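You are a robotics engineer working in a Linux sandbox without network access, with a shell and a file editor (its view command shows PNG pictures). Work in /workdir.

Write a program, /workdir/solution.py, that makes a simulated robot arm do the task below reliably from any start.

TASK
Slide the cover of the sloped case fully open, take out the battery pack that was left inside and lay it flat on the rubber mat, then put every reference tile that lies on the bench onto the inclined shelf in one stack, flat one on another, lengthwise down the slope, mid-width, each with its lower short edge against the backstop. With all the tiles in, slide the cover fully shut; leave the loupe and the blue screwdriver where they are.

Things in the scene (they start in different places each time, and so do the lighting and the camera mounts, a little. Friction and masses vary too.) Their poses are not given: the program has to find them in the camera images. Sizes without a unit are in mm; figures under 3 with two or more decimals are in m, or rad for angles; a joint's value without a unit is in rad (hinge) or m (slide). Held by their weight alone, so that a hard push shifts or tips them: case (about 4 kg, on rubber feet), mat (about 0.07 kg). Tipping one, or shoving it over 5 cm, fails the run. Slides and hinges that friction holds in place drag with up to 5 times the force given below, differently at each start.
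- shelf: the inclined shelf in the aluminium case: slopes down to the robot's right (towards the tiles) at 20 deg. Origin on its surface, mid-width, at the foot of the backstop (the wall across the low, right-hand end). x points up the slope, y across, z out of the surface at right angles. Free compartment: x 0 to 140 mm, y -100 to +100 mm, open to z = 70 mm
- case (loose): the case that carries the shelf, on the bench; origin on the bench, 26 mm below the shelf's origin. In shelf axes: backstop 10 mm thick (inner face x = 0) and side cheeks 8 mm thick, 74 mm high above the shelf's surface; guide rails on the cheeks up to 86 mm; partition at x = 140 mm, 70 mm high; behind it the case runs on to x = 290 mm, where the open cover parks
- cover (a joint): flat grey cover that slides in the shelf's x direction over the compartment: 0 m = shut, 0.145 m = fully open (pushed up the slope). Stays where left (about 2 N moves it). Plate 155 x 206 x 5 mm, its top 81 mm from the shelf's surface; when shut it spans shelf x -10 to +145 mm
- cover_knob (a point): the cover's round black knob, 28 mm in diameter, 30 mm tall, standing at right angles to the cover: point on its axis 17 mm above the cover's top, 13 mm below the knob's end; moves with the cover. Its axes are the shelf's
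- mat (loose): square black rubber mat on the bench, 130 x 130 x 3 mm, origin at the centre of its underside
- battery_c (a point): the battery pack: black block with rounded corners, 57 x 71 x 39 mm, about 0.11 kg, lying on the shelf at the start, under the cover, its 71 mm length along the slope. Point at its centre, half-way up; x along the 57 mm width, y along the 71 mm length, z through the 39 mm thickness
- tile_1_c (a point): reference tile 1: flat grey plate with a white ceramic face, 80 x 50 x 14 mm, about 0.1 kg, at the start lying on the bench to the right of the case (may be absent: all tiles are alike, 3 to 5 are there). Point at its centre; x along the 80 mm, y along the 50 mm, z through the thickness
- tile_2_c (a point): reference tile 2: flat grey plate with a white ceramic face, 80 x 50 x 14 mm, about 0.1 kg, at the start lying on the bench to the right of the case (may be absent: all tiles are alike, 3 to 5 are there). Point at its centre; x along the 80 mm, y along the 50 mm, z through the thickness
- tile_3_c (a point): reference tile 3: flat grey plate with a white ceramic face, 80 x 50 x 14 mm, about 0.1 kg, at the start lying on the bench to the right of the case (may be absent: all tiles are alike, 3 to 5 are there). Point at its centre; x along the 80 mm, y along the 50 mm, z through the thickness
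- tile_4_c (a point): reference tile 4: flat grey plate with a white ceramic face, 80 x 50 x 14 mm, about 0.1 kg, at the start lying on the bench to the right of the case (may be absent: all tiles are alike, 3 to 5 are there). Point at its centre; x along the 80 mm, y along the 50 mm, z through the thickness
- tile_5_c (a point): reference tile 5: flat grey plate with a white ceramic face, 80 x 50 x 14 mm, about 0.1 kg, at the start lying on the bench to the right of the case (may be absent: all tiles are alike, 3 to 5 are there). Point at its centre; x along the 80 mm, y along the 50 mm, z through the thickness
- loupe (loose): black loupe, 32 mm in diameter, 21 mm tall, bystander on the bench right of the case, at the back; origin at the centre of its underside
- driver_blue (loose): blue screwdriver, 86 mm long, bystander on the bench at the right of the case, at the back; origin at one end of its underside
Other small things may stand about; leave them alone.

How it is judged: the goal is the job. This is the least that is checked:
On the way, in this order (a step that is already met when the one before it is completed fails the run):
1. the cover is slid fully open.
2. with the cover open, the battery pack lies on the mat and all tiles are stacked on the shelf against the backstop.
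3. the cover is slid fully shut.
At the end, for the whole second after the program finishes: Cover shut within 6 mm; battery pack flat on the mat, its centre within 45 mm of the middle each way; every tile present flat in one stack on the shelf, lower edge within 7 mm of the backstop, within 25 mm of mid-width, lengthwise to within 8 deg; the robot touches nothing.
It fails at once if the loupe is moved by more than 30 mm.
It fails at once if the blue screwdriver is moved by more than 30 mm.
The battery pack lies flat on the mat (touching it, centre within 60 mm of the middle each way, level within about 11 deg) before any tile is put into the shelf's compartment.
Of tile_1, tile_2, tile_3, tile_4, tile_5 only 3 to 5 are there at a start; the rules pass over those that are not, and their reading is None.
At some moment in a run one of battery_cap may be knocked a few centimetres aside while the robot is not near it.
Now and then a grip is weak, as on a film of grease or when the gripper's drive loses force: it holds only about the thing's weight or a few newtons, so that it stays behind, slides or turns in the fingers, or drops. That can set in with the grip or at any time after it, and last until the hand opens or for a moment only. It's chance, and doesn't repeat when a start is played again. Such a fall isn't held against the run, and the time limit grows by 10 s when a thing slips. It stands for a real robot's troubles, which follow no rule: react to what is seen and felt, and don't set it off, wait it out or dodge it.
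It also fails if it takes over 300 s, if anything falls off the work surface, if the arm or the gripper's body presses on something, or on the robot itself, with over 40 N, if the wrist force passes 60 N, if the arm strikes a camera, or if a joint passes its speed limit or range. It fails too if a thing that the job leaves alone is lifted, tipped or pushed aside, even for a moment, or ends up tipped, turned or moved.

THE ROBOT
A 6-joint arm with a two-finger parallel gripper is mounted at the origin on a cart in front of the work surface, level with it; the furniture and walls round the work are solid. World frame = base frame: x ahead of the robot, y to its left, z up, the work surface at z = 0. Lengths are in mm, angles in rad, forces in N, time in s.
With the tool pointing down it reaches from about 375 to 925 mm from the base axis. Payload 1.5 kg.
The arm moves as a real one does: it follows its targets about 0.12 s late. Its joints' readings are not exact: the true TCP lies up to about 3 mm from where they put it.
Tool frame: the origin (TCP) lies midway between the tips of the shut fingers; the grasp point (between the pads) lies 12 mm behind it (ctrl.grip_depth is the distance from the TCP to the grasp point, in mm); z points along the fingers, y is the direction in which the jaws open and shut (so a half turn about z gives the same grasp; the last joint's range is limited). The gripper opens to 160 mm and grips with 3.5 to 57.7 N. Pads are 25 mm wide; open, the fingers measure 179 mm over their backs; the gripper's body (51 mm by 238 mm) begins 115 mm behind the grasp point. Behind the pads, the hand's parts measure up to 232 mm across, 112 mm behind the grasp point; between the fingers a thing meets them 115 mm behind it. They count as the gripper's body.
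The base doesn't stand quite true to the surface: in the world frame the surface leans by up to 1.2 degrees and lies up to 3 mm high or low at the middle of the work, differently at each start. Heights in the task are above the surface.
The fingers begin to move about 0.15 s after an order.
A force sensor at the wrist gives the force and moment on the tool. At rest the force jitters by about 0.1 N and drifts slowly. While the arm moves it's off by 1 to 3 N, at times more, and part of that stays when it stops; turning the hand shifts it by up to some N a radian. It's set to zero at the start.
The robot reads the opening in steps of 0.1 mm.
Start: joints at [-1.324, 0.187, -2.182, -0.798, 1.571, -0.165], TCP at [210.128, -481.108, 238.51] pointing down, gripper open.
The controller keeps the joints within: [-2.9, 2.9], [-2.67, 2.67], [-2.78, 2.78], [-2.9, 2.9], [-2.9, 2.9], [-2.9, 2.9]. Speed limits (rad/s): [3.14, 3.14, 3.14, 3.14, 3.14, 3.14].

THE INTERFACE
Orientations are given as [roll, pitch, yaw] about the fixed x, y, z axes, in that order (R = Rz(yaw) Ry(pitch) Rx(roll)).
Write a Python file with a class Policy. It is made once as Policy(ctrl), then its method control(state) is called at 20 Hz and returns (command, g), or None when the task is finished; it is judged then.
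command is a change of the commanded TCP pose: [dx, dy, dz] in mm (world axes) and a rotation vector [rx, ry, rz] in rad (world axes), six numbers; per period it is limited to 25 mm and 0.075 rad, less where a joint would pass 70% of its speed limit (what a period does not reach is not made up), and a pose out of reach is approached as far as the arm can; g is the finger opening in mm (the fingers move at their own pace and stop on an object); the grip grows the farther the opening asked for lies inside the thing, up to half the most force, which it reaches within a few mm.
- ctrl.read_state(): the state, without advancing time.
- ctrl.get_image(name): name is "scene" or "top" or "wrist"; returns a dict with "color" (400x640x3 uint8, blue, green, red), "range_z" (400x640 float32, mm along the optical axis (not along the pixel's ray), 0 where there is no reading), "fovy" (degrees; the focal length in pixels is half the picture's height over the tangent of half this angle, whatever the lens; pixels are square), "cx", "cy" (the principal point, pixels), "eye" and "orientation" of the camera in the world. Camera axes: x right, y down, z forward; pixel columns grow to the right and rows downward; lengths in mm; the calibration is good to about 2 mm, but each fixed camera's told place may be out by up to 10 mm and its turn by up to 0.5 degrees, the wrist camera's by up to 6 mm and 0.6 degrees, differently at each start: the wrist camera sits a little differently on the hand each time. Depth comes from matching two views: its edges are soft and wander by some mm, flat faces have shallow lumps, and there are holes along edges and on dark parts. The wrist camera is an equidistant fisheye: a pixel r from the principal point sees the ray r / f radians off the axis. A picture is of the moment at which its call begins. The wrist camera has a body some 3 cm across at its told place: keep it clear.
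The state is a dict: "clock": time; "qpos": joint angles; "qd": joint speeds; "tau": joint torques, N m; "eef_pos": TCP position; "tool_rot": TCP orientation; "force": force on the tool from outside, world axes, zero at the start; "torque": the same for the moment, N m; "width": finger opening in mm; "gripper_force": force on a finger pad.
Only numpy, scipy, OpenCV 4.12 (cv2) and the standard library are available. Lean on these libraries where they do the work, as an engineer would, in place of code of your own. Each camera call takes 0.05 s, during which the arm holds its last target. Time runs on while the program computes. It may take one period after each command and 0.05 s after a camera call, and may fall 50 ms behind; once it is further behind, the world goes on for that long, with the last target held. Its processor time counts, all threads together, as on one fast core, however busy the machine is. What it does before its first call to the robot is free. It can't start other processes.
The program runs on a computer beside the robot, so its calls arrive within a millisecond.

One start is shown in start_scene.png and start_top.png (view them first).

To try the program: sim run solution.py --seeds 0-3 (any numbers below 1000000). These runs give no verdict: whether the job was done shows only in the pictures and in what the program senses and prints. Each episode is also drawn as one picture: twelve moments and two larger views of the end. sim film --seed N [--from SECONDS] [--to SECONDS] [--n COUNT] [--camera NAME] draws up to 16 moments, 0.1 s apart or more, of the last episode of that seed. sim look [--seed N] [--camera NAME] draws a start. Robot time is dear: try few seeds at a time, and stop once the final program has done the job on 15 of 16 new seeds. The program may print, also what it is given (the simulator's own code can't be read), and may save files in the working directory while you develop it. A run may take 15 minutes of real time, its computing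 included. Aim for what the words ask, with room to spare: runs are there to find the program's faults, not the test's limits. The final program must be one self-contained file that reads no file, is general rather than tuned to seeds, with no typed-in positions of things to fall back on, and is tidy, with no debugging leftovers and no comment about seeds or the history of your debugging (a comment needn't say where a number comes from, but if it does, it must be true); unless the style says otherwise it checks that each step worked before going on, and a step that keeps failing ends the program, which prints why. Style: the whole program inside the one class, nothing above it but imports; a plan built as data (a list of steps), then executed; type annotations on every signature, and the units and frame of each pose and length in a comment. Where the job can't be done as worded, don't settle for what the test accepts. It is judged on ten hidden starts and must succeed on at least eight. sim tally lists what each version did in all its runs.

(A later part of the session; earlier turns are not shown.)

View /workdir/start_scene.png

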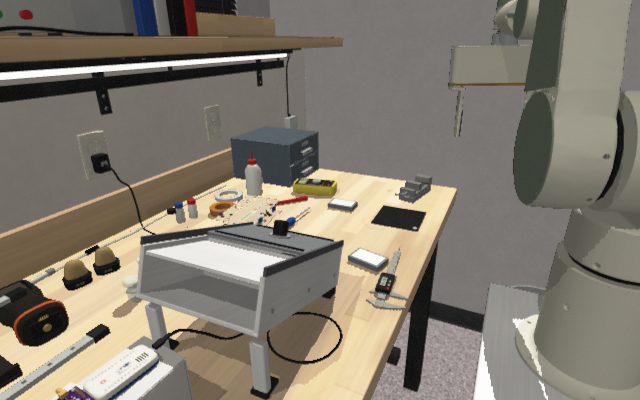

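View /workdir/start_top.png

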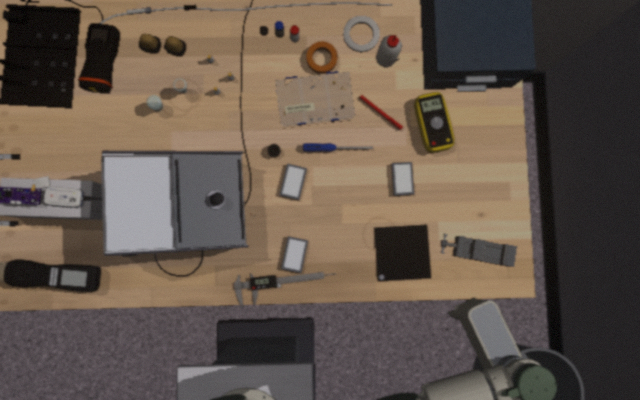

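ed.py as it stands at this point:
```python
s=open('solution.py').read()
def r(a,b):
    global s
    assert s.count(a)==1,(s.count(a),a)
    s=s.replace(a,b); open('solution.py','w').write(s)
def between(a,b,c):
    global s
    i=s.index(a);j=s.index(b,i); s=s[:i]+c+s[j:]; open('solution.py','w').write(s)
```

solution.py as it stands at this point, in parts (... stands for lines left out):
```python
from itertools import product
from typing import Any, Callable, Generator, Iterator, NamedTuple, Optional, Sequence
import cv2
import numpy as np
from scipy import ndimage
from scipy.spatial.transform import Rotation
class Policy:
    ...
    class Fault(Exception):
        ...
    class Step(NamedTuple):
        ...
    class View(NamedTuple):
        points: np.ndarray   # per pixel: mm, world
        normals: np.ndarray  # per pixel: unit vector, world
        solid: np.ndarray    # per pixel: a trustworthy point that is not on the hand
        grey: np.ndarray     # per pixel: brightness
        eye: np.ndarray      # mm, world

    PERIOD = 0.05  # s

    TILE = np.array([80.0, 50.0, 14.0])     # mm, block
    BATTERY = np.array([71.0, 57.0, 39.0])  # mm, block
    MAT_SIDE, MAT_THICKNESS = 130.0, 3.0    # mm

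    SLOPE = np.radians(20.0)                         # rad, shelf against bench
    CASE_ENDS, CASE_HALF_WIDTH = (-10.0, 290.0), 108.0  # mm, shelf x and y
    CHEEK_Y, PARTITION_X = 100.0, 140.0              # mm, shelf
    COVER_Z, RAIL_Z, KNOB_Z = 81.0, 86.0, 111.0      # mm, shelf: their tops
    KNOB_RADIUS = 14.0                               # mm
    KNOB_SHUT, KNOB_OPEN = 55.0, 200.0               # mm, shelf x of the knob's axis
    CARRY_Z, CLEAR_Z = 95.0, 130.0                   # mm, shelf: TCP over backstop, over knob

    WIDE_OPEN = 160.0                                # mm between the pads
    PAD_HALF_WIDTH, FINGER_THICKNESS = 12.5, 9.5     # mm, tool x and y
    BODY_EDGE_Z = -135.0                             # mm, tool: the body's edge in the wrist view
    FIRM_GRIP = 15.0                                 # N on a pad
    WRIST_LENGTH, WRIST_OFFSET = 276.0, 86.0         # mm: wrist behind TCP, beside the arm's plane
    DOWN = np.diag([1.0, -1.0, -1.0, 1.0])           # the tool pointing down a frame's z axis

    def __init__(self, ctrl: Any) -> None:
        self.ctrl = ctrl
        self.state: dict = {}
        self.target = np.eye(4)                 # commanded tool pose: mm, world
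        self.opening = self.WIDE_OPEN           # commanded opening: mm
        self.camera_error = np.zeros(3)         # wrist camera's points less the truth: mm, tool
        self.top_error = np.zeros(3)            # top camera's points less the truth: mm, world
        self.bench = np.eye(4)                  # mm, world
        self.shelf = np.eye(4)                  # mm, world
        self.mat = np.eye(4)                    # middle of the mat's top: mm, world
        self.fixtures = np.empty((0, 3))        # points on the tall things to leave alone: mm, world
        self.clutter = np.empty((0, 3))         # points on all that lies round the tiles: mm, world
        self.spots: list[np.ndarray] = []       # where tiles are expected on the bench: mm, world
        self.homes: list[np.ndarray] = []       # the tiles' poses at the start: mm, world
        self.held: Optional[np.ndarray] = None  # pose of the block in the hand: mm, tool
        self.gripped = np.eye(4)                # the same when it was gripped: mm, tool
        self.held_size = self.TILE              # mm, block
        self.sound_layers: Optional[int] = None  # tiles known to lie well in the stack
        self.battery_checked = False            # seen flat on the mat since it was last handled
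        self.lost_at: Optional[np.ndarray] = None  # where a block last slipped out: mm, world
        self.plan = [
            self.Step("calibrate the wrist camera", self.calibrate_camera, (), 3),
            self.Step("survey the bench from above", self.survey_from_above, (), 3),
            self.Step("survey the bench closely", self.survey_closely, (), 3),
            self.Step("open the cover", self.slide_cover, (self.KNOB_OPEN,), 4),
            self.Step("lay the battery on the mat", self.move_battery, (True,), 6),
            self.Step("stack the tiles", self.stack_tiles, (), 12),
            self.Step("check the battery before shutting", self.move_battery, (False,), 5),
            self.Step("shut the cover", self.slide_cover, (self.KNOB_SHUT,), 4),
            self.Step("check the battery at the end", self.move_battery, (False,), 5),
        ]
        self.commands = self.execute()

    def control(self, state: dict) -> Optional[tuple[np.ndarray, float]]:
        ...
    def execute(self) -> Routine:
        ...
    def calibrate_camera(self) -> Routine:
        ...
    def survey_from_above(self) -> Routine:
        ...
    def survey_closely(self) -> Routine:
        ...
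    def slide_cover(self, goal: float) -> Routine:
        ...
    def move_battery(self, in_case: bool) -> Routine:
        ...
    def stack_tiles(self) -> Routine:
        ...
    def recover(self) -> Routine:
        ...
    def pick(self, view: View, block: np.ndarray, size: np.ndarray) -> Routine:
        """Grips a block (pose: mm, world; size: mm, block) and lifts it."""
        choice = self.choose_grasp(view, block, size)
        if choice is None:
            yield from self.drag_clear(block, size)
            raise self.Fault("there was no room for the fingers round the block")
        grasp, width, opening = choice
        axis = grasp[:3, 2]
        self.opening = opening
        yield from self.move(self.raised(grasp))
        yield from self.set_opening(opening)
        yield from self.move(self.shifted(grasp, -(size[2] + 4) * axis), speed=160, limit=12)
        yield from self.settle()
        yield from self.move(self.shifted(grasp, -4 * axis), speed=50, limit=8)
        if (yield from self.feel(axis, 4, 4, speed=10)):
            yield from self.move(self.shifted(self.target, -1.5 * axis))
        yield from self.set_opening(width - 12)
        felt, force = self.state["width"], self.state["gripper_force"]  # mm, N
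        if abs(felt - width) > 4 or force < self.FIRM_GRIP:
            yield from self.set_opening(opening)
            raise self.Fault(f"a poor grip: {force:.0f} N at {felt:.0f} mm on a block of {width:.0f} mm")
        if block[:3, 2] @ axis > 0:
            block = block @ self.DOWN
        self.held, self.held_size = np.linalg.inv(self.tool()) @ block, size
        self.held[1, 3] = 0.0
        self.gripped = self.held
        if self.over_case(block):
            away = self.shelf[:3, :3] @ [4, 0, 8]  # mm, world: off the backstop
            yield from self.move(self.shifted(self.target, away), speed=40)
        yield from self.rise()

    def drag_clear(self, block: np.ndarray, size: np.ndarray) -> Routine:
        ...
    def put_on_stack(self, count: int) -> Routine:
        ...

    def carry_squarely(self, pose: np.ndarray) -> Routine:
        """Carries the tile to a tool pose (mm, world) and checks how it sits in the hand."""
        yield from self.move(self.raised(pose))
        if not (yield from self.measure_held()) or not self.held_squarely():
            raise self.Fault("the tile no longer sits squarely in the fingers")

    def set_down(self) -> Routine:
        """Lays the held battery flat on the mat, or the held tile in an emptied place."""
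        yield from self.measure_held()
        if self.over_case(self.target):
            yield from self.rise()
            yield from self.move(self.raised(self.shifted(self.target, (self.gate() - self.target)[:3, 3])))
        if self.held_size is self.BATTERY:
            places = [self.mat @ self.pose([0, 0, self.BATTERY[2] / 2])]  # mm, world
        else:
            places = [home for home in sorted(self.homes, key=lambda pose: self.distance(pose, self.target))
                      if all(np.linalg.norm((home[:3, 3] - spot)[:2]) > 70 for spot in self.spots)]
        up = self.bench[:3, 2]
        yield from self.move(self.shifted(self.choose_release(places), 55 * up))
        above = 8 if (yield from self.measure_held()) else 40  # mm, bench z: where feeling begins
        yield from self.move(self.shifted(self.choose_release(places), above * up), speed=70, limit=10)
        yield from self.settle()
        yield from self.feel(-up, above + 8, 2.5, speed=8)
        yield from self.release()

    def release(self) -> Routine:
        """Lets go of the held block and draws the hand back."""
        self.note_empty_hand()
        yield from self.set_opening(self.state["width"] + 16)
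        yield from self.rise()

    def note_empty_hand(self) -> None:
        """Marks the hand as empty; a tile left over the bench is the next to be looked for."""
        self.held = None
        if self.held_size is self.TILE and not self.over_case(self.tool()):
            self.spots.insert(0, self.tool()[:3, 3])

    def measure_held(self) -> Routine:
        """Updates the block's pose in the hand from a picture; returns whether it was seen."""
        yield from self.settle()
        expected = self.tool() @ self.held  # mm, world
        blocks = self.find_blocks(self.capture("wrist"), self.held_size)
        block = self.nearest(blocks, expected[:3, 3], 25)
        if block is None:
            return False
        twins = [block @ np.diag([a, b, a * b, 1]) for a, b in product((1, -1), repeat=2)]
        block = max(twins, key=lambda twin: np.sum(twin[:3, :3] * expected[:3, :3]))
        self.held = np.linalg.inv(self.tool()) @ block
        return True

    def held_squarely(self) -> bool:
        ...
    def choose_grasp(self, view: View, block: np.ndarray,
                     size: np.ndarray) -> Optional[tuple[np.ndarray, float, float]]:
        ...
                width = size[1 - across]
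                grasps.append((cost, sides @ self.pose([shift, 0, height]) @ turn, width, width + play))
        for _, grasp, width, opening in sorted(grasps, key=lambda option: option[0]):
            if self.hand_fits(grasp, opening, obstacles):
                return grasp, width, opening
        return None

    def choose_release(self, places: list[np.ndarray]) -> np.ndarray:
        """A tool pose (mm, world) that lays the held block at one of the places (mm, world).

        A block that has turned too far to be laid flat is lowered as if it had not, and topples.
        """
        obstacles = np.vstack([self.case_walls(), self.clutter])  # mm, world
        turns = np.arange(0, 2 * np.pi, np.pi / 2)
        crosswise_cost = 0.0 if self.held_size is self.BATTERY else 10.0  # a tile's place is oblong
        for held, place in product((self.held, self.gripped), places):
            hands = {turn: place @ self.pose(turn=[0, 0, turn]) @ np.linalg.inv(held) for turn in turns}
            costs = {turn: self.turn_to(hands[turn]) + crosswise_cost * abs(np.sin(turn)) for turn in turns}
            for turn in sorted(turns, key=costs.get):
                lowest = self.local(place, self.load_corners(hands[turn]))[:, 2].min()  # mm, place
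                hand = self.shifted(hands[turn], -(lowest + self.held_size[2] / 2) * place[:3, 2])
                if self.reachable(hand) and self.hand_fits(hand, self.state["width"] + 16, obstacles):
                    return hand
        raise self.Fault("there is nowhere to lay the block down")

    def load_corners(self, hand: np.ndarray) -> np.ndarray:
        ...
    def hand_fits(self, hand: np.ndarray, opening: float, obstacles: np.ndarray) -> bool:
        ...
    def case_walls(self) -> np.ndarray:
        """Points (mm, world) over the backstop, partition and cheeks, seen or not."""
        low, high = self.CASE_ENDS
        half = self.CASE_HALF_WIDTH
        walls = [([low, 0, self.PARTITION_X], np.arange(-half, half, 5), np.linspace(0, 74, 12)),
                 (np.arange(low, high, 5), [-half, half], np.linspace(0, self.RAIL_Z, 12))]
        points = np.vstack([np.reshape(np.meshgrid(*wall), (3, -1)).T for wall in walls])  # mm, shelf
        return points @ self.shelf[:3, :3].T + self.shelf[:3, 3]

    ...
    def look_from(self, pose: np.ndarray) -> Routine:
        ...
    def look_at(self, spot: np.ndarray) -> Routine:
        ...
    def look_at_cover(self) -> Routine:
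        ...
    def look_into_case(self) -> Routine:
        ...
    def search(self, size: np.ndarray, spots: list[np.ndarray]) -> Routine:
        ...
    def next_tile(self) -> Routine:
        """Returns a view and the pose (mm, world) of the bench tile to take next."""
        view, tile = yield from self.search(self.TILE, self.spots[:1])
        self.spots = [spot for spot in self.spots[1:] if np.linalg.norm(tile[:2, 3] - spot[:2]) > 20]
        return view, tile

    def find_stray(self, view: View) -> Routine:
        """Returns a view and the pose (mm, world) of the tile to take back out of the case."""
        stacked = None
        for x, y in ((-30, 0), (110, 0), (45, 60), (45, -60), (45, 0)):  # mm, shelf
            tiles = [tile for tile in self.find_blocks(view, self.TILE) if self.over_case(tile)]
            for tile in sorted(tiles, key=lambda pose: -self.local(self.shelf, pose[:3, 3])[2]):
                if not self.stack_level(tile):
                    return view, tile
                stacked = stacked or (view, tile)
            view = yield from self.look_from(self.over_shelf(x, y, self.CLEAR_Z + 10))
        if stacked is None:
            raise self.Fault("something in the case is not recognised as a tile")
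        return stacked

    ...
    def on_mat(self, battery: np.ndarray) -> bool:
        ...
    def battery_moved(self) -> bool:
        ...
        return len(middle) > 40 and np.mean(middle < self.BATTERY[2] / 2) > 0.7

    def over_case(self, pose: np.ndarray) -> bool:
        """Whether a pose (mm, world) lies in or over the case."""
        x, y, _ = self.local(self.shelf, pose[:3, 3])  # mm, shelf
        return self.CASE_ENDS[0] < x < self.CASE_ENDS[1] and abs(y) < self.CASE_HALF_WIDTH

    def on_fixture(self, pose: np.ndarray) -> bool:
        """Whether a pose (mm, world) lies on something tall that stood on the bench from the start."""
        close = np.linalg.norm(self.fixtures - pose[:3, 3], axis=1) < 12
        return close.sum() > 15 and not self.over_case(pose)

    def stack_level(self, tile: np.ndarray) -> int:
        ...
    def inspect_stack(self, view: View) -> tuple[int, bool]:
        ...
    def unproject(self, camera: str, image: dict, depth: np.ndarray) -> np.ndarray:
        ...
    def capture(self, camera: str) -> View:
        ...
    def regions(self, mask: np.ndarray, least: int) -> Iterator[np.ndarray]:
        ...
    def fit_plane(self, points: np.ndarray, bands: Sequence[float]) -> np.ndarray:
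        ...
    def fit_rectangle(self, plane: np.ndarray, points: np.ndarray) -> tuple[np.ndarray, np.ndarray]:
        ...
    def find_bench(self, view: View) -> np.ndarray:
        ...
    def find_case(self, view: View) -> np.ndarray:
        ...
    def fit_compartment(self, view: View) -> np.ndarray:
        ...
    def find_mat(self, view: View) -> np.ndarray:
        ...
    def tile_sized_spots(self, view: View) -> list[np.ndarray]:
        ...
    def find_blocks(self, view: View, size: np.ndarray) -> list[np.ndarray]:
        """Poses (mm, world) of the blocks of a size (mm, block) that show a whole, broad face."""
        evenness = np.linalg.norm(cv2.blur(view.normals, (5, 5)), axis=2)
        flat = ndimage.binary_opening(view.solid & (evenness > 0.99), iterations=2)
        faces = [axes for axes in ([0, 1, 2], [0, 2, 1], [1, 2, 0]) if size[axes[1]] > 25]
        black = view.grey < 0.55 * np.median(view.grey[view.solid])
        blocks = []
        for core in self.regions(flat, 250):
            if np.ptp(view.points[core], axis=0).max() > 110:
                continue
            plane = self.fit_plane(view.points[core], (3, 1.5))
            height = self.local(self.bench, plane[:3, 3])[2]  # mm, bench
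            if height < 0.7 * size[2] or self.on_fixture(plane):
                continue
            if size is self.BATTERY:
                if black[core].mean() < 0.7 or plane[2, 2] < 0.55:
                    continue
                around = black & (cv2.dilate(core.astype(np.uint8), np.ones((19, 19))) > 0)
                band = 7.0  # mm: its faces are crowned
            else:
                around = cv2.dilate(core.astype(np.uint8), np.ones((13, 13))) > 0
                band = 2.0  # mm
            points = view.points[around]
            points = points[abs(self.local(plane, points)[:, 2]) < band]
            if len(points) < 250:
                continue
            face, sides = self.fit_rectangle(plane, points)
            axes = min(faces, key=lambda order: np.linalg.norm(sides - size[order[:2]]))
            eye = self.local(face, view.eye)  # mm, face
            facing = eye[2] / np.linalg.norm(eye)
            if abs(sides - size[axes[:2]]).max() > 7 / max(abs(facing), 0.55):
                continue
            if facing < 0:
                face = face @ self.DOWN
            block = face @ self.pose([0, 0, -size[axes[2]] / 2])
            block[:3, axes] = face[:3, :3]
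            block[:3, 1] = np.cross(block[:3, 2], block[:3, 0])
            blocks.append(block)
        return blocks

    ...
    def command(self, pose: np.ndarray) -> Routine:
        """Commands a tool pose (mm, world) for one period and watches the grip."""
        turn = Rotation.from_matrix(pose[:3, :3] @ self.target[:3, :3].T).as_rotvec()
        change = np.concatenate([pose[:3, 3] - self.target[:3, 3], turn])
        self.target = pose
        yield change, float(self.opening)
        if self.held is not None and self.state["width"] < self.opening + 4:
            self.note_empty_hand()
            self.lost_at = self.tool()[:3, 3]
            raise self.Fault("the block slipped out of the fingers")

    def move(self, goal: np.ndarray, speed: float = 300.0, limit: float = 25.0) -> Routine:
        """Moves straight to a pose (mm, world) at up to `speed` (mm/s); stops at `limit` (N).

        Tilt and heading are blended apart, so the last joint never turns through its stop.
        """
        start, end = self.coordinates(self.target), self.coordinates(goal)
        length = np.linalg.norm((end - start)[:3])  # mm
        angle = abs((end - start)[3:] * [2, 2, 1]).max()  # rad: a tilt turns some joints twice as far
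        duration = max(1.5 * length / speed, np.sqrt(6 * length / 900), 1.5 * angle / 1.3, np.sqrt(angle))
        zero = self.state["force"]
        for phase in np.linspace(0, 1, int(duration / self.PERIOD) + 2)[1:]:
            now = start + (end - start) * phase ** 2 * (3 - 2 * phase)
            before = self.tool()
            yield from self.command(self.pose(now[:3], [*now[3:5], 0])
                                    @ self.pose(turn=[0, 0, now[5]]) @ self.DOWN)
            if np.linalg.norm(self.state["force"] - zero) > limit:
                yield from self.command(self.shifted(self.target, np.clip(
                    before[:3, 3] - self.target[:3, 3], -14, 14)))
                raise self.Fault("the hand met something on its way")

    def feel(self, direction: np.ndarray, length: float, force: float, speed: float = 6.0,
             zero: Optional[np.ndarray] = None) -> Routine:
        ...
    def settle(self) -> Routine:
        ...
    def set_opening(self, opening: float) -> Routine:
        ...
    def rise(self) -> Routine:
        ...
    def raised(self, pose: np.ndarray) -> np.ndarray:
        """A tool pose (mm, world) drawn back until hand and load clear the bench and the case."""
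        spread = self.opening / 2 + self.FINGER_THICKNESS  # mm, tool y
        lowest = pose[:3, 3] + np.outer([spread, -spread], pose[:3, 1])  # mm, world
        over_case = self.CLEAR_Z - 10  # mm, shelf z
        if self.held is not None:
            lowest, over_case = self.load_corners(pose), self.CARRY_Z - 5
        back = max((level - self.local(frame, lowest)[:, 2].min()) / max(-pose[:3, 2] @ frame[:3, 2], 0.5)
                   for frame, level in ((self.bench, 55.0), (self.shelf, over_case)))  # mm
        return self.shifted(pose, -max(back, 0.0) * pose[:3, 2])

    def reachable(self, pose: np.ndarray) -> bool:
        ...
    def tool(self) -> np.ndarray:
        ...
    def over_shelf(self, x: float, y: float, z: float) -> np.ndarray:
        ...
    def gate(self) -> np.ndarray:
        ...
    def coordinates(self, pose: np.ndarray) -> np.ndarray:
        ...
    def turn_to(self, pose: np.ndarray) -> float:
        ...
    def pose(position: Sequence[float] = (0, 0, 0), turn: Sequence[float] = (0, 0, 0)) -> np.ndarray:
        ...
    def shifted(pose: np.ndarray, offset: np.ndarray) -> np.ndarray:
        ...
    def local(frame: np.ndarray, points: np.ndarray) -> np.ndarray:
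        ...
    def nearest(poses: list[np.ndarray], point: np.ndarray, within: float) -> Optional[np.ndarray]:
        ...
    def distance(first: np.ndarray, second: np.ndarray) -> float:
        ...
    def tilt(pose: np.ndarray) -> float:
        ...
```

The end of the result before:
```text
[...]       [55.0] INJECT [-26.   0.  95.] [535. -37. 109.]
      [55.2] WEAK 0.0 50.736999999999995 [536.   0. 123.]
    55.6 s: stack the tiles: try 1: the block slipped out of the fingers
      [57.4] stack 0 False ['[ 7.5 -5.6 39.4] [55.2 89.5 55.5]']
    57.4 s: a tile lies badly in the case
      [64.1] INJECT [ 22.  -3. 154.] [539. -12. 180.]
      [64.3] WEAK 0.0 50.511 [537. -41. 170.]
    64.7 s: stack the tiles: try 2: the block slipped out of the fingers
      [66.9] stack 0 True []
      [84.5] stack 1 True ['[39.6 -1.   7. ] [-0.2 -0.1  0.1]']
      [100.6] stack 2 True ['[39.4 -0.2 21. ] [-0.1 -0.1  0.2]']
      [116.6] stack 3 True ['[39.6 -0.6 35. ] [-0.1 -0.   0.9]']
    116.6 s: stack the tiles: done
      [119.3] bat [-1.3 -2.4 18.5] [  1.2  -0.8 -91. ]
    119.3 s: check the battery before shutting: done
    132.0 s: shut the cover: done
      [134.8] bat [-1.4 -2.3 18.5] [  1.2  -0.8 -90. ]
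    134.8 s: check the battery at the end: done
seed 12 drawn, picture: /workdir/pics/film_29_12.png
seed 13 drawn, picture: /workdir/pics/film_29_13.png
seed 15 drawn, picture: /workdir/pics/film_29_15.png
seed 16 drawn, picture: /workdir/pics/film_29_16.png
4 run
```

```bash
cd /workdir; sim film --seed 13 --from 54.4 --to 69.3 --n 12 --camera wrist; ls -t pics | head -1 | xargs -I{} cp pics/{} a.png
```

View /workdir/a.png

```text
picture: /workdir/pics/part_0_13.png
```

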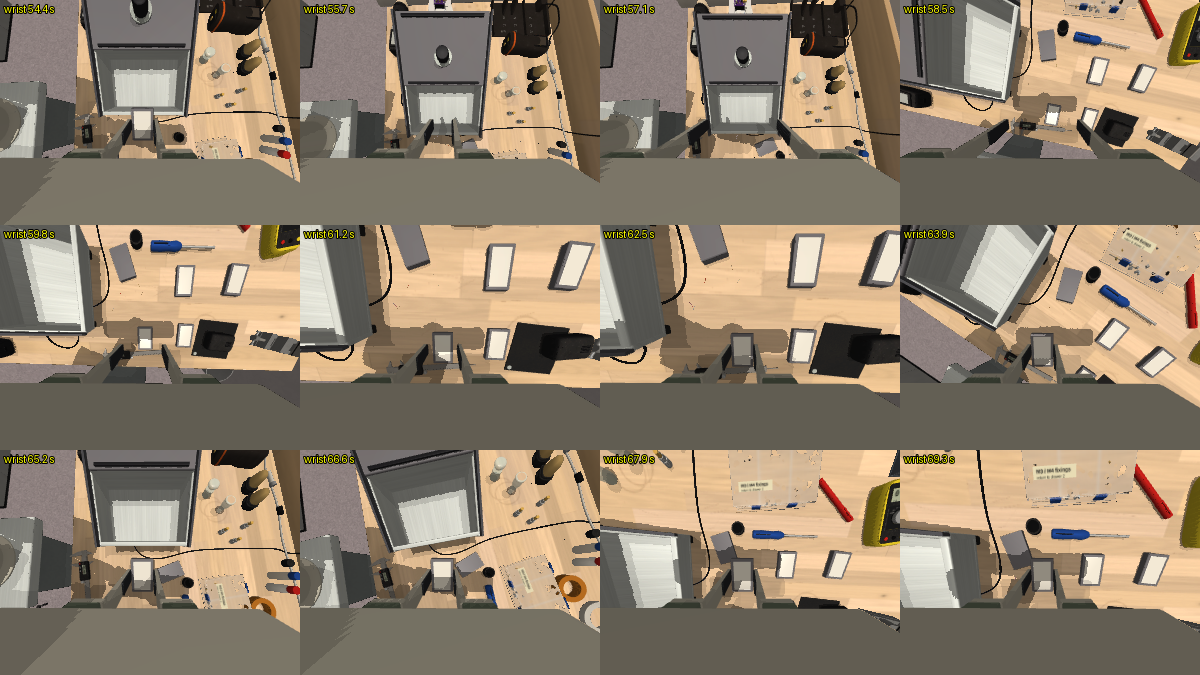

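```bash
cd /workdir; python3 - <<'E'
from ed import *
between('    def set_down(','    def measure_held','''    def set_down(self) -> Routine:
        """Lays the held battery flat on the mat, or the held tile in an emptied place."""
        yield from self.measure_held()
        if self.over_case(self.target):
            yield from self.rise()
            yield from self.move(self.raised(self.shifted(self.target, (self.gate() - self.target)[:3, 3])))
        if self.held_size is self.BATTERY:
            places = [self.mat @ self.pose([0, 0, self.BATTERY[2] / 2])]  # mm, world
        else:
            places = sorted(self.homes, key=self.may_be_taken)
        up = self.bench[:3, 2]
        place, hand = self.choose_release(places)  # mm, world
        yield from self.move(self.shifted(hand, 55 * up))
        if self.held_size is self.TILE:
            self.spots.insert(0, place[:3, 3])
        above = 8 if (yield from self.measure_held()) else 40  # mm, bench z: where feeling begins
        _, hand = self.choose_release([place])
        yield from self.move(self.shifted(hand, above * up), speed=70, limit=10)
        yield from self.settle()
        yield from self.feel(-up, above + 8, 2.5, speed=8)
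        yield from self.release()

    def may_be_taken(self, home: np.ndarray) -> int:
        """How many of the spots where tiles are expected lie on a place (mm, world)."""
        return sum(np.linalg.norm(home[:2, 3] - spot[:2]) < 70 for spot in self.spots)

    def release(self) -> Routine:
        """Lets go of the held block and draws the hand back."""
        self.held = None
        yield from self.set_opening(self.state["width"] + 16)
        yield from self.rise()

''')
r('''            self.note_empty_hand()
            self.lost_at = self.tool()[:3, 3]
''','''            self.held = None
            self.lost_at = (self.gate() if self.over_case(self.tool()) else self.tool())[:3, 3]
            if self.held_size is self.TILE:
                self.spots.insert(0, self.lost_at)
''')
r('''    def choose_release(self, places: list[np.ndarray]) -> np.ndarray:
        """A tool pose (mm, world) that lays the held block at one of the places (mm, world).''','''    def choose_release(self, places: list[np.ndarray]) -> tuple[np.ndarray, np.ndarray]:
        """The first place where the held block can be laid, and the tool pose (all mm, world).''')
r("                    return hand\n","                    return place, hand\n")
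r('''        return view, tile

    def find_stray''','''        self.homes.sort(key=lambda home: self.distance(home, tile) > 15)  # the last emptied first
        return view, tile

    def find_stray''')
r('''            blocks.append(block)
''','''            if not self.in_wall(block):
                blocks.append(block)
''')
r('''    def on_fixture(''','''    def in_wall(self, pose: np.ndarray) -> bool:
        """Whether a pose (mm, world) lies within the case's walls or floor, where no block can be."""
        x, y, z = self.local(self.shelf, pose[:3, 3])  # mm, shelf
        free = 0 < x < self.PARTITION_X and abs(y) < self.CHEEK_Y and z > 0
        return self.over_case(pose) and z < self.COVER_Z - 5 and not free

    def on_fixture(''')
r("[2, 2, 1]).max()  # rad: a tilt turns some joints twice as far","[2.5, 2.5, 1]).max()  # rad: a tilt turns some joints farther")
E
cat > touch.py <<'E'

Base2=Policy
class Policy(Base2):
    V=True
    def __init__(s,c):
        super().__init__(c); s.plan.insert(3,s.Step('touch',s.touch,(),1)); s.seen=set(); del s.plan[7:]
    def touch(s):
        p=(s.homes[0][:3,3]+s.mat[:3,3])/2; p[0]=495; p[1]=-190
        v=yield from s.look_at(p)
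        b=s.fit_plane(v.points[v.solid&(np.linalg.norm(v.points-p,axis=2)<30)],(2,1))
        s.opening=10
        yield from s.move(b@s.pose([0,0,8])@s.DOWN,speed=100); yield from s.settle()
        yield from s.feel(-b[:3,2],16,1.5,speed=4); print('TIP z',s.local(b,s.tool()[:3,3]))
        yield from s.rise()
    def choose_grasp(s,v,b,z):
        if z[0] not in s.seen: s.seen.add(z[0]); s.p('before',s.fmt(b)); return None
        return super().choose_grasp(v,b,z)
    def put_on_stack(s,c):
        yield from super().put_on_stack(c); s.homes=s.homes[:1]
E
cat solution.py hook.py touch.py > dev.py && sim run dev.py --seeds 3,6 | grep -v -e knob -e 'survey.*done' -e calibrate -e comp -e held
```

```text
  peaks (forces smoothed over 0.04 s; joint_speed as a share of its limit): {'wrist_N': 13.78, 'joint_speed': 0.46}
  printed:
    key 403280 cam [ 0.   0.4 -3.7]
      [8.7] feel True 16 went 6.9 F 5.1/1.5 [-200.4   33.3   50.5]
    TIP z [-0.2342695  -0.07697894  1.30048294]
    9.4 s: touch: done
      [19.1] feel True 35 went 11.5 F 10.8/10.0 [174.8  -0.1  91.6]
    21.4 s: open the cover: done
      [22.6] bat [418.9 -95.9  51.2] [  1.7 -20.5   1.9]
      [22.6] before [517.1  39.2  53.1] [  0.6 -21.2  90. ]
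      [28.2] feel True 22 went 13.7 F 5.3/3.0 [36.9  2.1 39.7]
    30.2 s: lay the battery on the mat: try 1: there was no room for the fingers round the block
      [32.5] bat [419.3 -99.   51.4] [  0.9 -20.6   3.8]
      [32.5] grasp [520.2  39.5  53.4] [ -0.2 -21.3  92. ] | [  0.    0.  -11.7] [180.   0.   0.] 57.0 75.0
      [43.3] feel True 16 went 8.0 F 8.2/2.5 [-363.7  124.4  114.5]
      [46.3] bat [ 2.  -1.5 19. ] [ 1.6 -0.7 -2. ]
    46.3 s: lay the battery on the mat: done
      [48.7] stack 0 True []
      [51.4] bat [-7.7 51.5 19. ] [  2.1  -0.8 -28.6]
      [51.4] grasp [ 353.9 -380.9   12.6] [ 1.6 -2.  59.1] | [ -0.    0.  -11.7] [180.   0.   0.] 57.0 75.0
      [60.1] feel True 16 went 8.6 F 11.5/2.5 [-364.3  124.7  115. ]
      [63.0] bat [ 1.7 -1.3 19. ] [ 1.7 -0.7 -2.3]
      [65.0] before [ 559.6 -115.5    3.6] [ 0.4 -1.1 14.9]
      [71.6] feel True 22 went 10.4 F 4.7/3.0 [-124.1  -36.3   37.4]
    73.6 s: stack the tiles: try 1: there was no room for the fingers round the block
      [76.0] stack 0 True []
      [78.5] grasp [ 417.8 -124.9    1.2] [ 0.4 -1.1  9.4] | [ 0.   0.  -4.2] [180.   0.   0.] 50.0 68.0
      [88.6] feel True 9 went 2.9 F 8.0/2.5 [44.3 -1.1  2.9]
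      [90.1] feel True 11.0 went 5.0 F 3.4/2.5 [39.8 -0.5  3.3]
      [92.3] stack 1 True ['[39.6 -0.6  7.2] [-0.2 -0.  -0.6]']
    92.3 s: stack the tiles: done
  peaks (forces smoothed over 0.04 s; joint_speed as a share of its limit): {'wrist_N': 10.82, 'joint_speed': 0.46}
  printed:
    key 432417 cam [-0.4  2.3 -5.5]
      [9.0] feel True 16 went 8.2 F 6.7/1.5 [-200.3   33.6   47.3]
    TIP z [-0.24596134  0.0431432  -0.06930557]
    9.8 s: touch: done
      [19.3] feel True 35 went 10.8 F 8.5/7.7 [175.7   0.2  91.1]
    21.6 s: open the cover: done
      [22.8] bat [-105.3 -418.6   51.8] [  1.7 -20.4 -92.9]
      [22.8] before [533.8  43.4  59. ] [  2.8 -20.9  85.7]
      [28.6] feel True 22 went 15.0 F 6.1/3.0 [36.7  2.3 38.2]
    30.6 s: lay the battery on the mat: try 1: there was no room for the fingers round the block
      [33.0] bat [-110.2 -418.8   51.9] [  1.5 -20.5 -92.6]
      [33.0] grasp [538.6  43.4  59.1] [  2.6 -21.   85.9] | [  0.    0.  -11.7] [180.   0.   0.] 57.0 75.0
      [44.6] feel True 16 went 8.5 F 8.1/2.5 [-374.   105.7  118.1]
      [46.5] bat [-0.5  2.1 18.9] [   1.1   -0.8 -178.8]
    46.5 s: lay the battery on the mat: done
      [49.0] stack 0 True []
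      [51.5] before [ 578.9 -136.3    8.3] [ -0.4  -1.  174.1]
      [58.3] feel True 22 went 12.3 F 5.2/3.0 [-146.4  -47.4   43.7]
    60.3 s: stack the tiles: try 1: there was no room for the fingers round the block
      [62.7] stack 0 True []
      [65.2] grasp [ 405.2 -115.    11.5] [0.4 1.  0.1] | [ 0.   0.  -4.2] [180.   0.   0.] 50.0 68.0
      [75.5] feel True 9 went 3.8 F 3.4/2.5 [43.8 -1.2  2.6]
      [77.2] feel True 11.0 went 6.7 F 2.5/2.5 [37.5 -0.6  3.3]
      [79.4] stack 1 True ['[39.5  0.3  7.2] [-0.2  0.2 -0.2]']
    79.4 s: stack the tiles: done
seed 3 drawn, picture: /workdir/pics/film_31_3.png
seed 6 drawn, picture: /workdir/pics/film_31_6.png
2 run
```

```bash
cd /workdir; python3 - <<'E'
from ed import *
between("        self.spots = [spot for spot in self.spots[1:]","        return view, tile\n\n    def find_stray","        self.spots[:1] = [tile[:3, 3]]\n")
r('''        self.gripped = self.held
''','''        self.gripped = self.held
        if size is self.TILE:
            self.spots = [spot for spot in self.spots if np.linalg.norm(block[:2, 3] - spot[:2]) > 20]
            self.homes.sort(key=lambda home: self.distance(home, block) > 15)  # the last emptied first
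''')
between("    PERIOD = 0.05","        self.plan = [",'''    PERIOD = 0.05                               # s

    TILE = np.array([80.0, 50.0, 14.0])         # mm, block
    BATTERY = np.array([71.0, 57.0, 39.0])      # mm, block
    MAT_SIDE = 130.0                            # mm, bench x and y

    SLOPE = np.radians(20.0)                    # rad, shelf against bench
    CASE_ENDS = (-10.0, 290.0)                  # mm, shelf x
    PARTITION_X = 140.0                         # mm, shelf x
    CHEEK_Y, CASE_HALF_WIDTH = 100.0, 108.0     # mm, shelf y: a cheek's inner and outer face
    BACKSTOP_Z, COVER_Z = 74.0, 81.0            # mm, shelf z: their tops
    RAIL_Z, KNOB_Z = 86.0, 111.0                # mm, shelf z: their tops
    KNOB_RADIUS = 14.0                          # mm, shelf x and y
    KNOB_SHUT, KNOB_OPEN = 55.0, 200.0          # mm, shelf x: the knob's axis
    CARRY_Z, CLEAR_Z = 95.0, 130.0              # mm, shelf z: TCP over the backstop, over the knob

    WIDE_OPEN = 160.0                           # mm, tool y: between the pads
    PAD_HALF_WIDTH = 12.5                       # mm, tool x
    FINGER_THICKNESS = 9.5                      # mm, tool y
    BODY_EDGE_Z = -135.0                        # mm, tool z: the body's edge in the wrist view
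    WRIST_LENGTH = 276.0                        # mm, tool z: from the wrist's centre to the TCP
    WRIST_OFFSET = 86.0                         # mm, world: the wrist's centre off the arm's plane
    FIRM_GRIP = 15.0                            # N on a pad
    DOWN = np.diag([1.0, -1.0, -1.0, 1.0])      # the tool pointing down a frame's z axis

    def __init__(self, ctrl: Any) -> None:
        self.ctrl = ctrl
        self.state: dict = {}
        self.target = np.eye(4)                    # commanded tool pose: mm, world
        self.opening = self.WIDE_OPEN              # commanded opening: mm, tool y
        self.camera_error = np.zeros(3)            # wrist camera's points less the truth: mm, tool
        self.top_error = np.zeros(3)               # top camera's points less the truth: mm, world
        self.bench = np.eye(4)                     # mm, world
        self.shelf = np.eye(4)                     # mm, world
        self.mat = np.eye(4)                       # middle of the mat's top: mm, world
        self.fixtures = np.empty((0, 3))           # points on tall things to leave alone: mm, world
        self.clutter = np.empty((0, 3))            # points on what lies round the tiles: mm, world
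        self.spots: list[np.ndarray] = []          # where tiles are expected on the bench: mm, world
        self.homes: list[np.ndarray] = []          # the tiles' poses at the start: mm, world
        self.held: Optional[np.ndarray] = None     # pose of the block in the hand: mm, tool
        self.gripped = np.eye(4)                   # the same when it was gripped: mm, tool
        self.held_size = self.TILE                 # mm, block
        self.lost_at: Optional[np.ndarray] = None  # where a block last slipped out: mm, world
        self.sound_layers: Optional[int] = None    # tiles known to lie well in the stack
        self.battery_checked = False               # seen flat on the mat since it was last handled
''')
r("np.linspace(0, 74, 12)","np.linspace(0, self.BACKSTOP_Z, 12)")
r("lowest, over_case = self.load_corners(pose), self.CARRY_Z - 5","lowest, over_case = self.load_corners(pose), self.CARRY_Z - 5")
E
sed -n 85,470p solution.py; awk 'length>112' solution.py
```

```text
        self.plan = [
            self.Step("calibrate the wrist camera", self.calibrate_camera, (), 3),
            self.Step("survey the bench from above", self.survey_from_above, (), 3),
            self.Step("survey the bench closely", self.survey_closely, (), 3),
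            self.Step("open the cover", self.slide_cover, (self.KNOB_OPEN,), 4),
            self.Step("lay the battery on the mat", self.move_battery, (True,), 6),
            self.Step("stack the tiles", self.stack_tiles, (), 12),
            self.Step("check the battery before shutting", self.move_battery, (False,), 5),
            self.Step("shut the cover", self.slide_cover, (self.KNOB_SHUT,), 4),
            self.Step("check the battery at the end", self.move_battery, (False,), 5),
        ]
        self.commands = self.execute()

    def control(self, state: dict) -> Optional[tuple[np.ndarray, float]]:
        self.state = state
        return next(self.commands, None)

    def execute(self) -> Routine:
        """Runs the plan; a step that uses up its tries ends the program."""
        self.target = self.tool()
        for step in self.plan:
            for attempt in range(1, step.tries + 1):
                try:
                    if attempt > 1:
                        yield from self.recover()
                    yield from step.action(*step.arguments)
                    print(f"{self.state['clock']:.1f} s: {step.name}: done")
                    break
                except self.Fault as fault:
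                    print(f"{self.state['clock']:.1f} s: {step.name}: try {attempt}: {fault}")
            else:
                print(f"Stopping: could not {step.name} in {step.tries} tries.")
                return

    # ---------------------------------------------------------------- steps

    def calibrate_camera(self) -> Routine:
        """Measures the wrist camera's offset from how it sees the open hand."""
        yield from self.set_opening(self.WIDE_OPEN)
        self.camera_error = np.zeros(3)
        image = self.ctrl.get_image("wrist")
        seen = self.unproject("wrist", image, image["range_z"])[image["range_z"] > 0]
        x, y, z = self.local(self.tool(), seen).T  # mm, tool
        errors = []  # mm, tool x and y, one pair for each finger
        for side in (-1, 1):
            pad_y = side * self.state["width"] / 2
            finger = (z > -55) & (z < -10) & (abs(y - pad_y) < 20) & (abs(x) < 25)
            if finger.sum() < 100:
                raise self.Fault("the fingers are not in the picture")
            front = np.percentile(x[finger], 80)
            inner = np.median(y[finger & (x < front - 5) & (x > front - 18)])
            front = np.median(x[finger & (abs((y - inner) * side - self.FINGER_THICKNESS / 2) < 2)])
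            errors.append([front - self.PAD_HALF_WIDTH, inner - pad_y])
        edge = np.percentile(z[(abs(y) < 50) & (z < -120) & (z > -160)], 98)
        error = np.append(np.mean(errors, axis=0), edge - self.BODY_EDGE_Z)
        if not np.linalg.norm(error) < 15:
            raise self.Fault(f"a camera offset of {error.round(1)} mm is not believable")
        self.camera_error = error

    def survey_from_above(self) -> Routine:
        """Finds the bench, the case, the mat and likely tiles roughly, with the top camera."""
        yield from self.settle()
        view = self.capture("top")
        self.bench = self.find_bench(view)
        self.shelf = self.find_case(view)
        self.mat = self.find_mat(view)
        self.spots = self.tile_sized_spots(view)
        height = self.local(self.bench, view.points)[..., 2]  # mm, bench
        self.fixtures = view.points[view.solid & (height > 22) & (height < 250)]

    def survey_closely(self) -> Routine:
        """Takes out the top camera's offset and tells the tiles from their look-alikes."""
        view = yield from self.look_at(self.mat[:3, 3])
        self.bench = self.find_bench(view)
        mat = self.find_mat(view)
        offset = mat[:3, 3] - self.mat[:3, 3]  # mm, world
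        self.top_error = self.top_error - offset
        self.mat, self.shelf, self.fixtures = mat, self.shifted(self.shelf, offset), self.fixtures + offset
        self.spots = [spot + offset for spot in self.spots]
        view = yield from self.look_at(np.mean(self.spots + [mat[:3, 3]], axis=0))
        tiles = self.find_blocks(view, self.TILE)
        for spot in self.spots:
            if self.nearest(tiles, spot, 35) is None:
                closer = yield from self.look_at(spot)
                tiles += [tile for tile in self.find_blocks(closer, self.TILE)
                          if self.nearest(tiles, tile[:3, 3], 35) is None]
        if not 3 <= len(tiles) <= 5:
            raise self.Fault(f"{len(tiles)} tiles seen, not 3 to 5")
        self.homes = sorted(tiles, key=lambda tile: self.distance(tile, self.gate()))
        self.spots = [home[:3, 3] for home in self.homes]
        points = view.points[view.solid][::2]  # mm, world
        height = self.local(self.bench, points)[:, 2]  # mm, bench
        other = (height > 4) & (height < 100) & (abs(self.local(mat, points)).max(axis=1) > self.MAT_SIDE / 2)
        for home in self.homes:
            other &= (abs(self.local(home, points)) > self.TILE / 2 + 10).any(axis=1)
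        self.clutter = points[other]

    def slide_cover(self, goal: float) -> Routine:
        """Pushes the knob with shut fingers to the end stop at `goal` (mm, shelf x)."""
        way = 1.0 if goal == self.KNOB_OPEN else -1.0
        knob = yield from self.look_at_cover()  # mm, shelf
        behind = way * (self.KNOB_RADIUS + self.PAD_HALF_WIDTH)  # mm, shelf x: TCP to knob
        push_z = self.COVER_Z + 10  # mm, shelf
        start = knob[0] - behind - way * 7  # mm, shelf x
        self.opening = 0.0
        yield from self.move(self.over_shelf(start, knob[1], self.CLEAR_Z))
        yield from self.move(self.over_shelf(start, knob[1], push_z), speed=80)
        yield from self.settle()
        free = self.state["force"]
        along = way * self.shelf[:3, 0]
        drag = 10.0  # N, the most that friction can take
        if way * (goal - knob[0]) > 25:
            yield from self.move(self.over_shelf(start + way * 12, knob[1], push_z), speed=20)
            yield from self.move(self.over_shelf(goal - behind - way * 8, knob[1], push_z), speed=80)
            drag = (free - self.state["force"]) @ along
        yield from self.feel(along, 35, drag + 5, zero=free)
        yield from self.move(self.shifted(self.target, -12 * along), speed=60, limit=45)
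        yield from self.settle()
        yield from self.rise()
        knob = yield from self.look_at_cover()
        if way * (goal - knob[0]) > 3.5:
            raise self.Fault(f"the cover is {abs(goal - knob[0]):.0f} mm short of its stop")

    def move_battery(self, in_case: bool) -> Routine:
        """Brings the battery to the middle of the mat, unless it is seen to lie there."""
        self.battery_checked = False
        battery = None  # mm, world
        if in_case:
            view = yield from self.look_into_case()
            battery = next(filter(self.over_case, self.find_blocks(view, self.BATTERY)), None)
        if battery is None:
            view, battery = yield from self.search(self.BATTERY, [self.mat[:3, 3]])
        if not self.on_mat(battery):
            yield from self.pick(view, battery, self.BATTERY)
            yield from self.set_down()
            view = yield from self.look_at(self.mat[:3, 3])
            if not any(map(self.on_mat, self.find_blocks(view, self.BATTERY))):
                raise self.Fault("the battery is not flat in the middle of the mat")
        self.battery_checked = True

    def stack_tiles(self) -> Routine:
        """Adds tiles until the stack is complete.

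        A tile that lies badly is laid again once; after that it goes back to the bench.
        """
        for _ in range(3 * len(self.homes)):
            view = yield from self.look_into_case()
            count, tidy = self.inspect_stack(view)
            if tidy and count >= len(self.homes):
                return
            if tidy:
                self.sound_layers = count
                if not self.battery_checked or self.battery_moved():
                    yield from self.move_battery(False)
                view, tile = yield from self.next_tile()
            else:
                print(f"{self.state['clock']:.1f} s: a tile lies badly in the case")
                count, self.sound_layers = self.sound_layers, None
                view, tile = yield from self.find_stray(view)
            yield from self.pick(view, tile, self.TILE)
            if count is not None and self.held_squarely() and not self.stack_level(tile):
                yield from self.put_on_stack(count)
            else:
                yield from self.set_down()
        raise self.Fault("the stack does not get complete")

    def recover(self) -> Routine:
        """After a fault: empties the hand and brings it clear of everything."""
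        yield from self.settle()
        if self.held is not None:
            yield from self.rise()
            yield from self.set_down()
        yield from self.rise()

    # ---------------------------------------------------------------- handling blocks

    def pick(self, view: View, block: np.ndarray, size: np.ndarray) -> Routine:
        """Grips a block (pose: mm, world; size: mm, block) and lifts it."""
        choice = self.choose_grasp(view, block, size)
        if choice is None:
            yield from self.drag_clear(block, size)
            raise self.Fault("there was no room for the fingers round the block")
        grasp, width, opening = choice
        axis = grasp[:3, 2]
        self.opening = opening
        yield from self.move(self.raised(grasp))
        yield from self.set_opening(opening)
        yield from self.move(self.shifted(grasp, -(size[2] + 4) * axis), speed=160, limit=12)
        yield from self.settle()
        yield from self.move(self.shifted(grasp, -4 * axis), speed=50, limit=8)
        if (yield from self.feel(axis, 4, 4, speed=10)):
            yield from self.move(self.shifted(self.target, -1.5 * axis))
        yield from self.set_opening(width - 12)
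        felt, force = self.state["width"], self.state["gripper_force"]  # mm, N
        if abs(felt - width) > 4 or force < self.FIRM_GRIP:
            yield from self.set_opening(opening)
            raise self.Fault(f"a poor grip: {force:.0f} N at {felt:.0f} mm on a block of {width:.0f} mm")
        if block[:3, 2] @ axis > 0:
            block = block @ self.DOWN
        self.held, self.held_size = np.linalg.inv(self.tool()) @ block, size
        self.held[1, 3] = 0.0
        self.gripped = self.held
        if size is self.TILE:
            self.spots = [spot for spot in self.spots if np.linalg.norm(block[:2, 3] - spot[:2]) > 20]
            self.homes.sort(key=lambda home: self.distance(home, block) > 15)  # the last emptied first
        if self.over_case(block):
            away = self.shelf[:3, :3] @ [4, 0, 8]  # mm, world: off the backstop
            yield from self.move(self.shifted(self.target, away), speed=40)
        yield from self.rise()

    def drag_clear(self, block: np.ndarray, size: np.ndarray) -> Routine:
        """Draws a hemmed-in block (pose: mm, world; size: mm, block) into the open by its top."""
        inside = self.over_case(block)
        up = (self.shelf if inside else self.bench)[:3, 2]
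        axis = np.argmax(abs(up @ block[:3, :3]))
        top = block[:3, 3] + block[:3, axis] * np.sign(up @ block[:3, axis]) * size[axis] / 2  # mm, world
        x, y, z = self.local(self.shelf, top)  # mm, shelf
        if inside:
            press = self.over_shelf(np.clip(x, 16, 115), np.clip(y, -85, 85), z)  # mm, world
            way = self.over_shelf(100 if x < 70 else 40, 0, z)[:3, 3] - top
        else:
            press = self.over_shelf(min(x, -27), y, z)
            way = np.mean(self.homes, axis=0)[:3, 3] - top
        way -= up * (way @ up)
        way /= np.linalg.norm(way)
        yield from self.set_opening(0.0)
        yield from self.move(self.raised(press))
        yield from self.move(self.shifted(press, -15 * press[:3, 2]), speed=80, limit=8)
        yield from self.settle()
        free = self.state["force"]
        if (yield from self.feel(press[:3, 2], 22, 3)):
            for _ in range(40):
                force = self.state["force"] - free  # N, world
                if np.linalg.norm(force) > 18:
                    break
                give = np.clip(0.06 * (force @ up - 4), -0.5, 0.5)  # mm: keeps about 4 N on the block
                yield from self.command(self.shifted(self.target, way + give * up))

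    def put_on_stack(self, count: int) -> Routine:
        """Lays the held tile on `count` others and slides it against the backstop by feel."""
        gap = 6.0  # mm, shelf x: between tile and backstop on the way down
        centre = [self.TILE[0] / 2 + gap, 0.0, (count + 0.5) * self.TILE[2]]  # mm, shelf
        if not self.over_case(self.target):
            yield from self.carry_squarely(self.gate())
            if self.state["gripper_force"] < self.FIRM_GRIP:
                raise self.Fault("the grip has gone weak")
            if self.battery_moved():
                raise self.Fault("the battery has left the middle of the mat")
        yield from self.carry_squarely(self.over_shelf(centre[0], 0, self.CARRY_Z))
        turn = 0.0 if self.held[0, 0] > 0 else np.pi
        hand = self.shelf @ self.pose(centre, [0, 0, turn]) @ np.linalg.inv(self.held)  # mm, world
        slope, up = self.shelf[:3, 0], self.shelf[:3, 2]
        yield from self.move(self.shifted(hand, 20 * up), speed=150, limit=10)
        yield from self.move(self.shifted(hand, 4 * up), speed=50, limit=10)
        yield from self.settle()
        if not (yield from self.feel(-up, 9, 2.5)):
            print(f"{self.state['clock']:.1f} s: the stack was not felt under the tile")
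        yield from self.move(self.shifted(self.target, 1.0 * up))
        yield from self.settle()
        yield from self.feel(-slope, gap + 5, 2.5)
        yield from self.release()

    def carry_squarely(self, pose: np.ndarray) -> Routine:
        """Carries the tile to a tool pose (mm, world) and checks how it sits in the hand."""
        yield from self.move(self.raised(pose))
        if not (yield from self.measure_held()) or not self.held_squarely():
            raise self.Fault("the tile no longer sits squarely in the fingers")

    def set_down(self) -> Routine:
        """Lays the held battery flat on the mat, or the held tile in an emptied place."""
        yield from self.measure_held()
        if self.over_case(self.target):
            yield from self.rise()
            yield from self.move(self.raised(self.shifted(self.target, (self.gate() - self.target)[:3, 3])))
        if self.held_size is self.BATTERY:
            places = [self.mat @ self.pose([0, 0, self.BATTERY[2] / 2])]  # mm, world
        else:
            places = sorted(self.homes, key=self.may_be_taken)
        up = self.bench[:3, 2]
        place, hand = self.choose_release(places)  # mm, world
        yield from self.move(self.shifted(hand, 55 * up))
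        if self.held_size is self.TILE:
            self.spots.insert(0, place[:3, 3])
        above = 8 if (yield from self.measure_held()) else 40  # mm, bench z: where feeling begins
        _, hand = self.choose_release([place])
        yield from self.move(self.shifted(hand, above * up), speed=70, limit=10)
        yield from self.settle()
        yield from self.feel(-up, above + 8, 2.5, speed=8)
        yield from self.release()

    def may_be_taken(self, home: np.ndarray) -> int:
        """How many of the spots where tiles are expected lie on a place (mm, world)."""
        return sum(np.linalg.norm(home[:2, 3] - spot[:2]) < 70 for spot in self.spots)

    def release(self) -> Routine:
        """Lets go of the held block and draws the hand back."""
        self.held = None
        yield from self.set_opening(self.state["width"] + 16)
        yield from self.rise()

    def measure_held(self) -> Routine:
        """Updates the block's pose in the hand from a picture; returns whether it was seen."""
        yield from self.settle()
        expected = self.tool() @ self.held  # mm, world
        blocks = self.find_blocks(self.capture("wrist"), self.held_size)
        block = self.nearest(blocks, expected[:3, 3], 25)
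        if block is None:
            return False
        twins = [block @ np.diag([a, b, a * b, 1]) for a, b in product((1, -1), repeat=2)]
        block = max(twins, key=lambda twin: np.sum(twin[:3, :3] * expected[:3, :3]))
        self.held = np.linalg.inv(self.tool()) @ block
        return True

    def held_squarely(self) -> bool:
        """Whether the tile's length lies along the tool's x axis, as stacking needs."""
        return abs(self.held[0, 0]) > np.cos(0.2)

    def choose_grasp(self, view: View, block: np.ndarray,
                     size: np.ndarray) -> Optional[tuple[np.ndarray, float, float]]:
        """The plainest grasp with room: tool pose (mm, world), width held and opening (mm)."""
        points = view.points[::2, ::2][view.solid[::2, ::2]]  # mm, world
        beside = (abs(self.local(block, points)) > size / 2 + 3).any(axis=1)
        reach = np.linalg.norm(points - block[:3, 3], axis=1)  # mm
        tall = self.local(self.bench, points)[:, 2] > 25
        obstacles = np.vstack([points[beside & (reach < 80)],
                               points[tall & (reach >= 80) & (reach < 350)][::6], self.case_walls()])
        pitches = (0, 0.3, -0.3, 0.55, -0.55, 0.8, -0.8)  # rad, about the jaws' axis
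        shifts = (0, 12, -12, 24, -24)  # mm, block: along the gripped sides
        tip_gaps = (0.2 * size[2], 0.5 * size[2])  # mm, block z: fingertips above the underside
        plays = (18, 8)  # mm, tool y: opening less the block's width
        grasps = []
        for across, face, pitch, half_turn in product((0, 1), (1, -1), pitches, (0, np.pi)):
            sides = block @ np.diag([1, face, face, 1]) @ self.pose(turn=[0, 0, across * np.pi / 2])
            turn = self.pose(turn=[0, pitch, 0]) @ self.pose(turn=[0, 0, half_turn]) @ self.DOWN
            if not self.reachable(sides @ turn):
                continue
            awkward = 1.5 * across + 4 * abs(pitch) + self.tilt(sides @ turn) + 0.1 * self.turn_to(sides @ turn)
            for shift, tip_gap, play in product(shifts, tip_gaps, plays):
                height = tip_gap + self.PAD_HALF_WIDTH * abs(np.sin(pitch)) - size[2] / 2  # mm, block z
                cost = awkward + abs(shift) / 15 + 4 * tip_gap / size[2] + 8 / play
                width = size[1 - across]
                grasps.append((cost, sides @ self.pose([shift, 0, height]) @ turn, width, width + play))
        for _, grasp, width, opening in sorted(grasps, key=lambda option: option[0]):
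            if self.hand_fits(grasp, opening, obstacles):
                return grasp, width, opening
        return None

    def choose_release(self, places: list[np.ndarray]) -> tuple[np.ndarray, np.ndarray]:
        """The first place where the held block can be laid, and the tool pose (all mm, world).

        A block that has turned too far to be laid flat is lowered as if it had not, and topples.
        """
        obstacles = np.vstack([self.case_walls(), self.clutter])  # mm, world
        turns = np.arange(0, 2 * np.pi, np.pi / 2)
        crosswise_cost = 0.0 if self.held_size is self.BATTERY else 10.0  # a tile's place is oblong
        for held, place in product((self.held, self.gripped), places):
            hands = {turn: place @ self.pose(turn=[0, 0, turn]) @ np.linalg.inv(held) for turn in turns}
            costs = {turn: self.turn_to(hands[turn]) + crosswise_cost * abs(np.sin(turn)) for turn in turns}
            for turn in sorted(turns, key=costs.get):
                lowest = self.local(place, self.load_corners(hands[turn]))[:, 2].min()  # mm, place
                hand = self.shifted(hands[turn], -(lowest + self.held_size[2] / 2) * place[:3, 2])
                if self.reachable(hand) and self.hand_fits(hand, self.state["width"] + 16, obstacles):
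                    return place, hand
        raise self.Fault("there is nowhere to lay the block down")

    def load_corners(self, hand: np.ndarray) -> np.ndarray:
        """The corners (mm, world) of the held block with the tool at a pose (mm, world)."""
        block = hand @ self.held  # mm, world
        return (np.array(list(product((-0.5, 0.5), repeat=3))) * self.held_size) @ block[:3, :3].T + block[:3, 3]

    def hand_fits(self, hand: np.ndarray, opening: float, obstacles: np.ndarray) -> bool:
        """Whether the hand at a pose misses the obstacle points (all mm, world)."""
        x, y, z = self.local(hand, obstacles).T  # mm, tool
        fingers = ((abs(x) < self.PAD_HALF_WIDTH + 3) & (z < -1.5) & (abs(y) > opening / 2 - 6)
                   & (abs(y) < opening / 2 + self.FINGER_THICKNESS + 3))
        body = (abs(x) < 31) & (abs(y) < 124) & (z < -118)
        wrist = (abs(x) < 100) & (abs(y) < 100) & (z < -175)
        return fingers.sum() < 3 and (body | wrist).sum() < 3

    def case_walls(self) -> np.ndarray:
        """Points (mm, world) over the backstop, partition and cheeks, seen or not."""
        low, high = self.CASE_ENDS
        half = self.CASE_HALF_WIDTH
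        walls = [([low, 0, self.PARTITION_X], np.arange(-half, half, 5), np.linspace(0, self.BACKSTOP_Z, 12)),
                 (np.arange(low, high, 5), [-half, half], np.linspace(0, self.RAIL_Z, 12))]
        points = np.vstack([np.reshape(np.meshgrid(*wall), (3, -1)).T for wall in walls])  # mm, shelf
        return (np.array(list(product((-0.5, 0.5), repeat=3))) * self.held_size) @ block[:3, :3].T + block[:3, 3]
```

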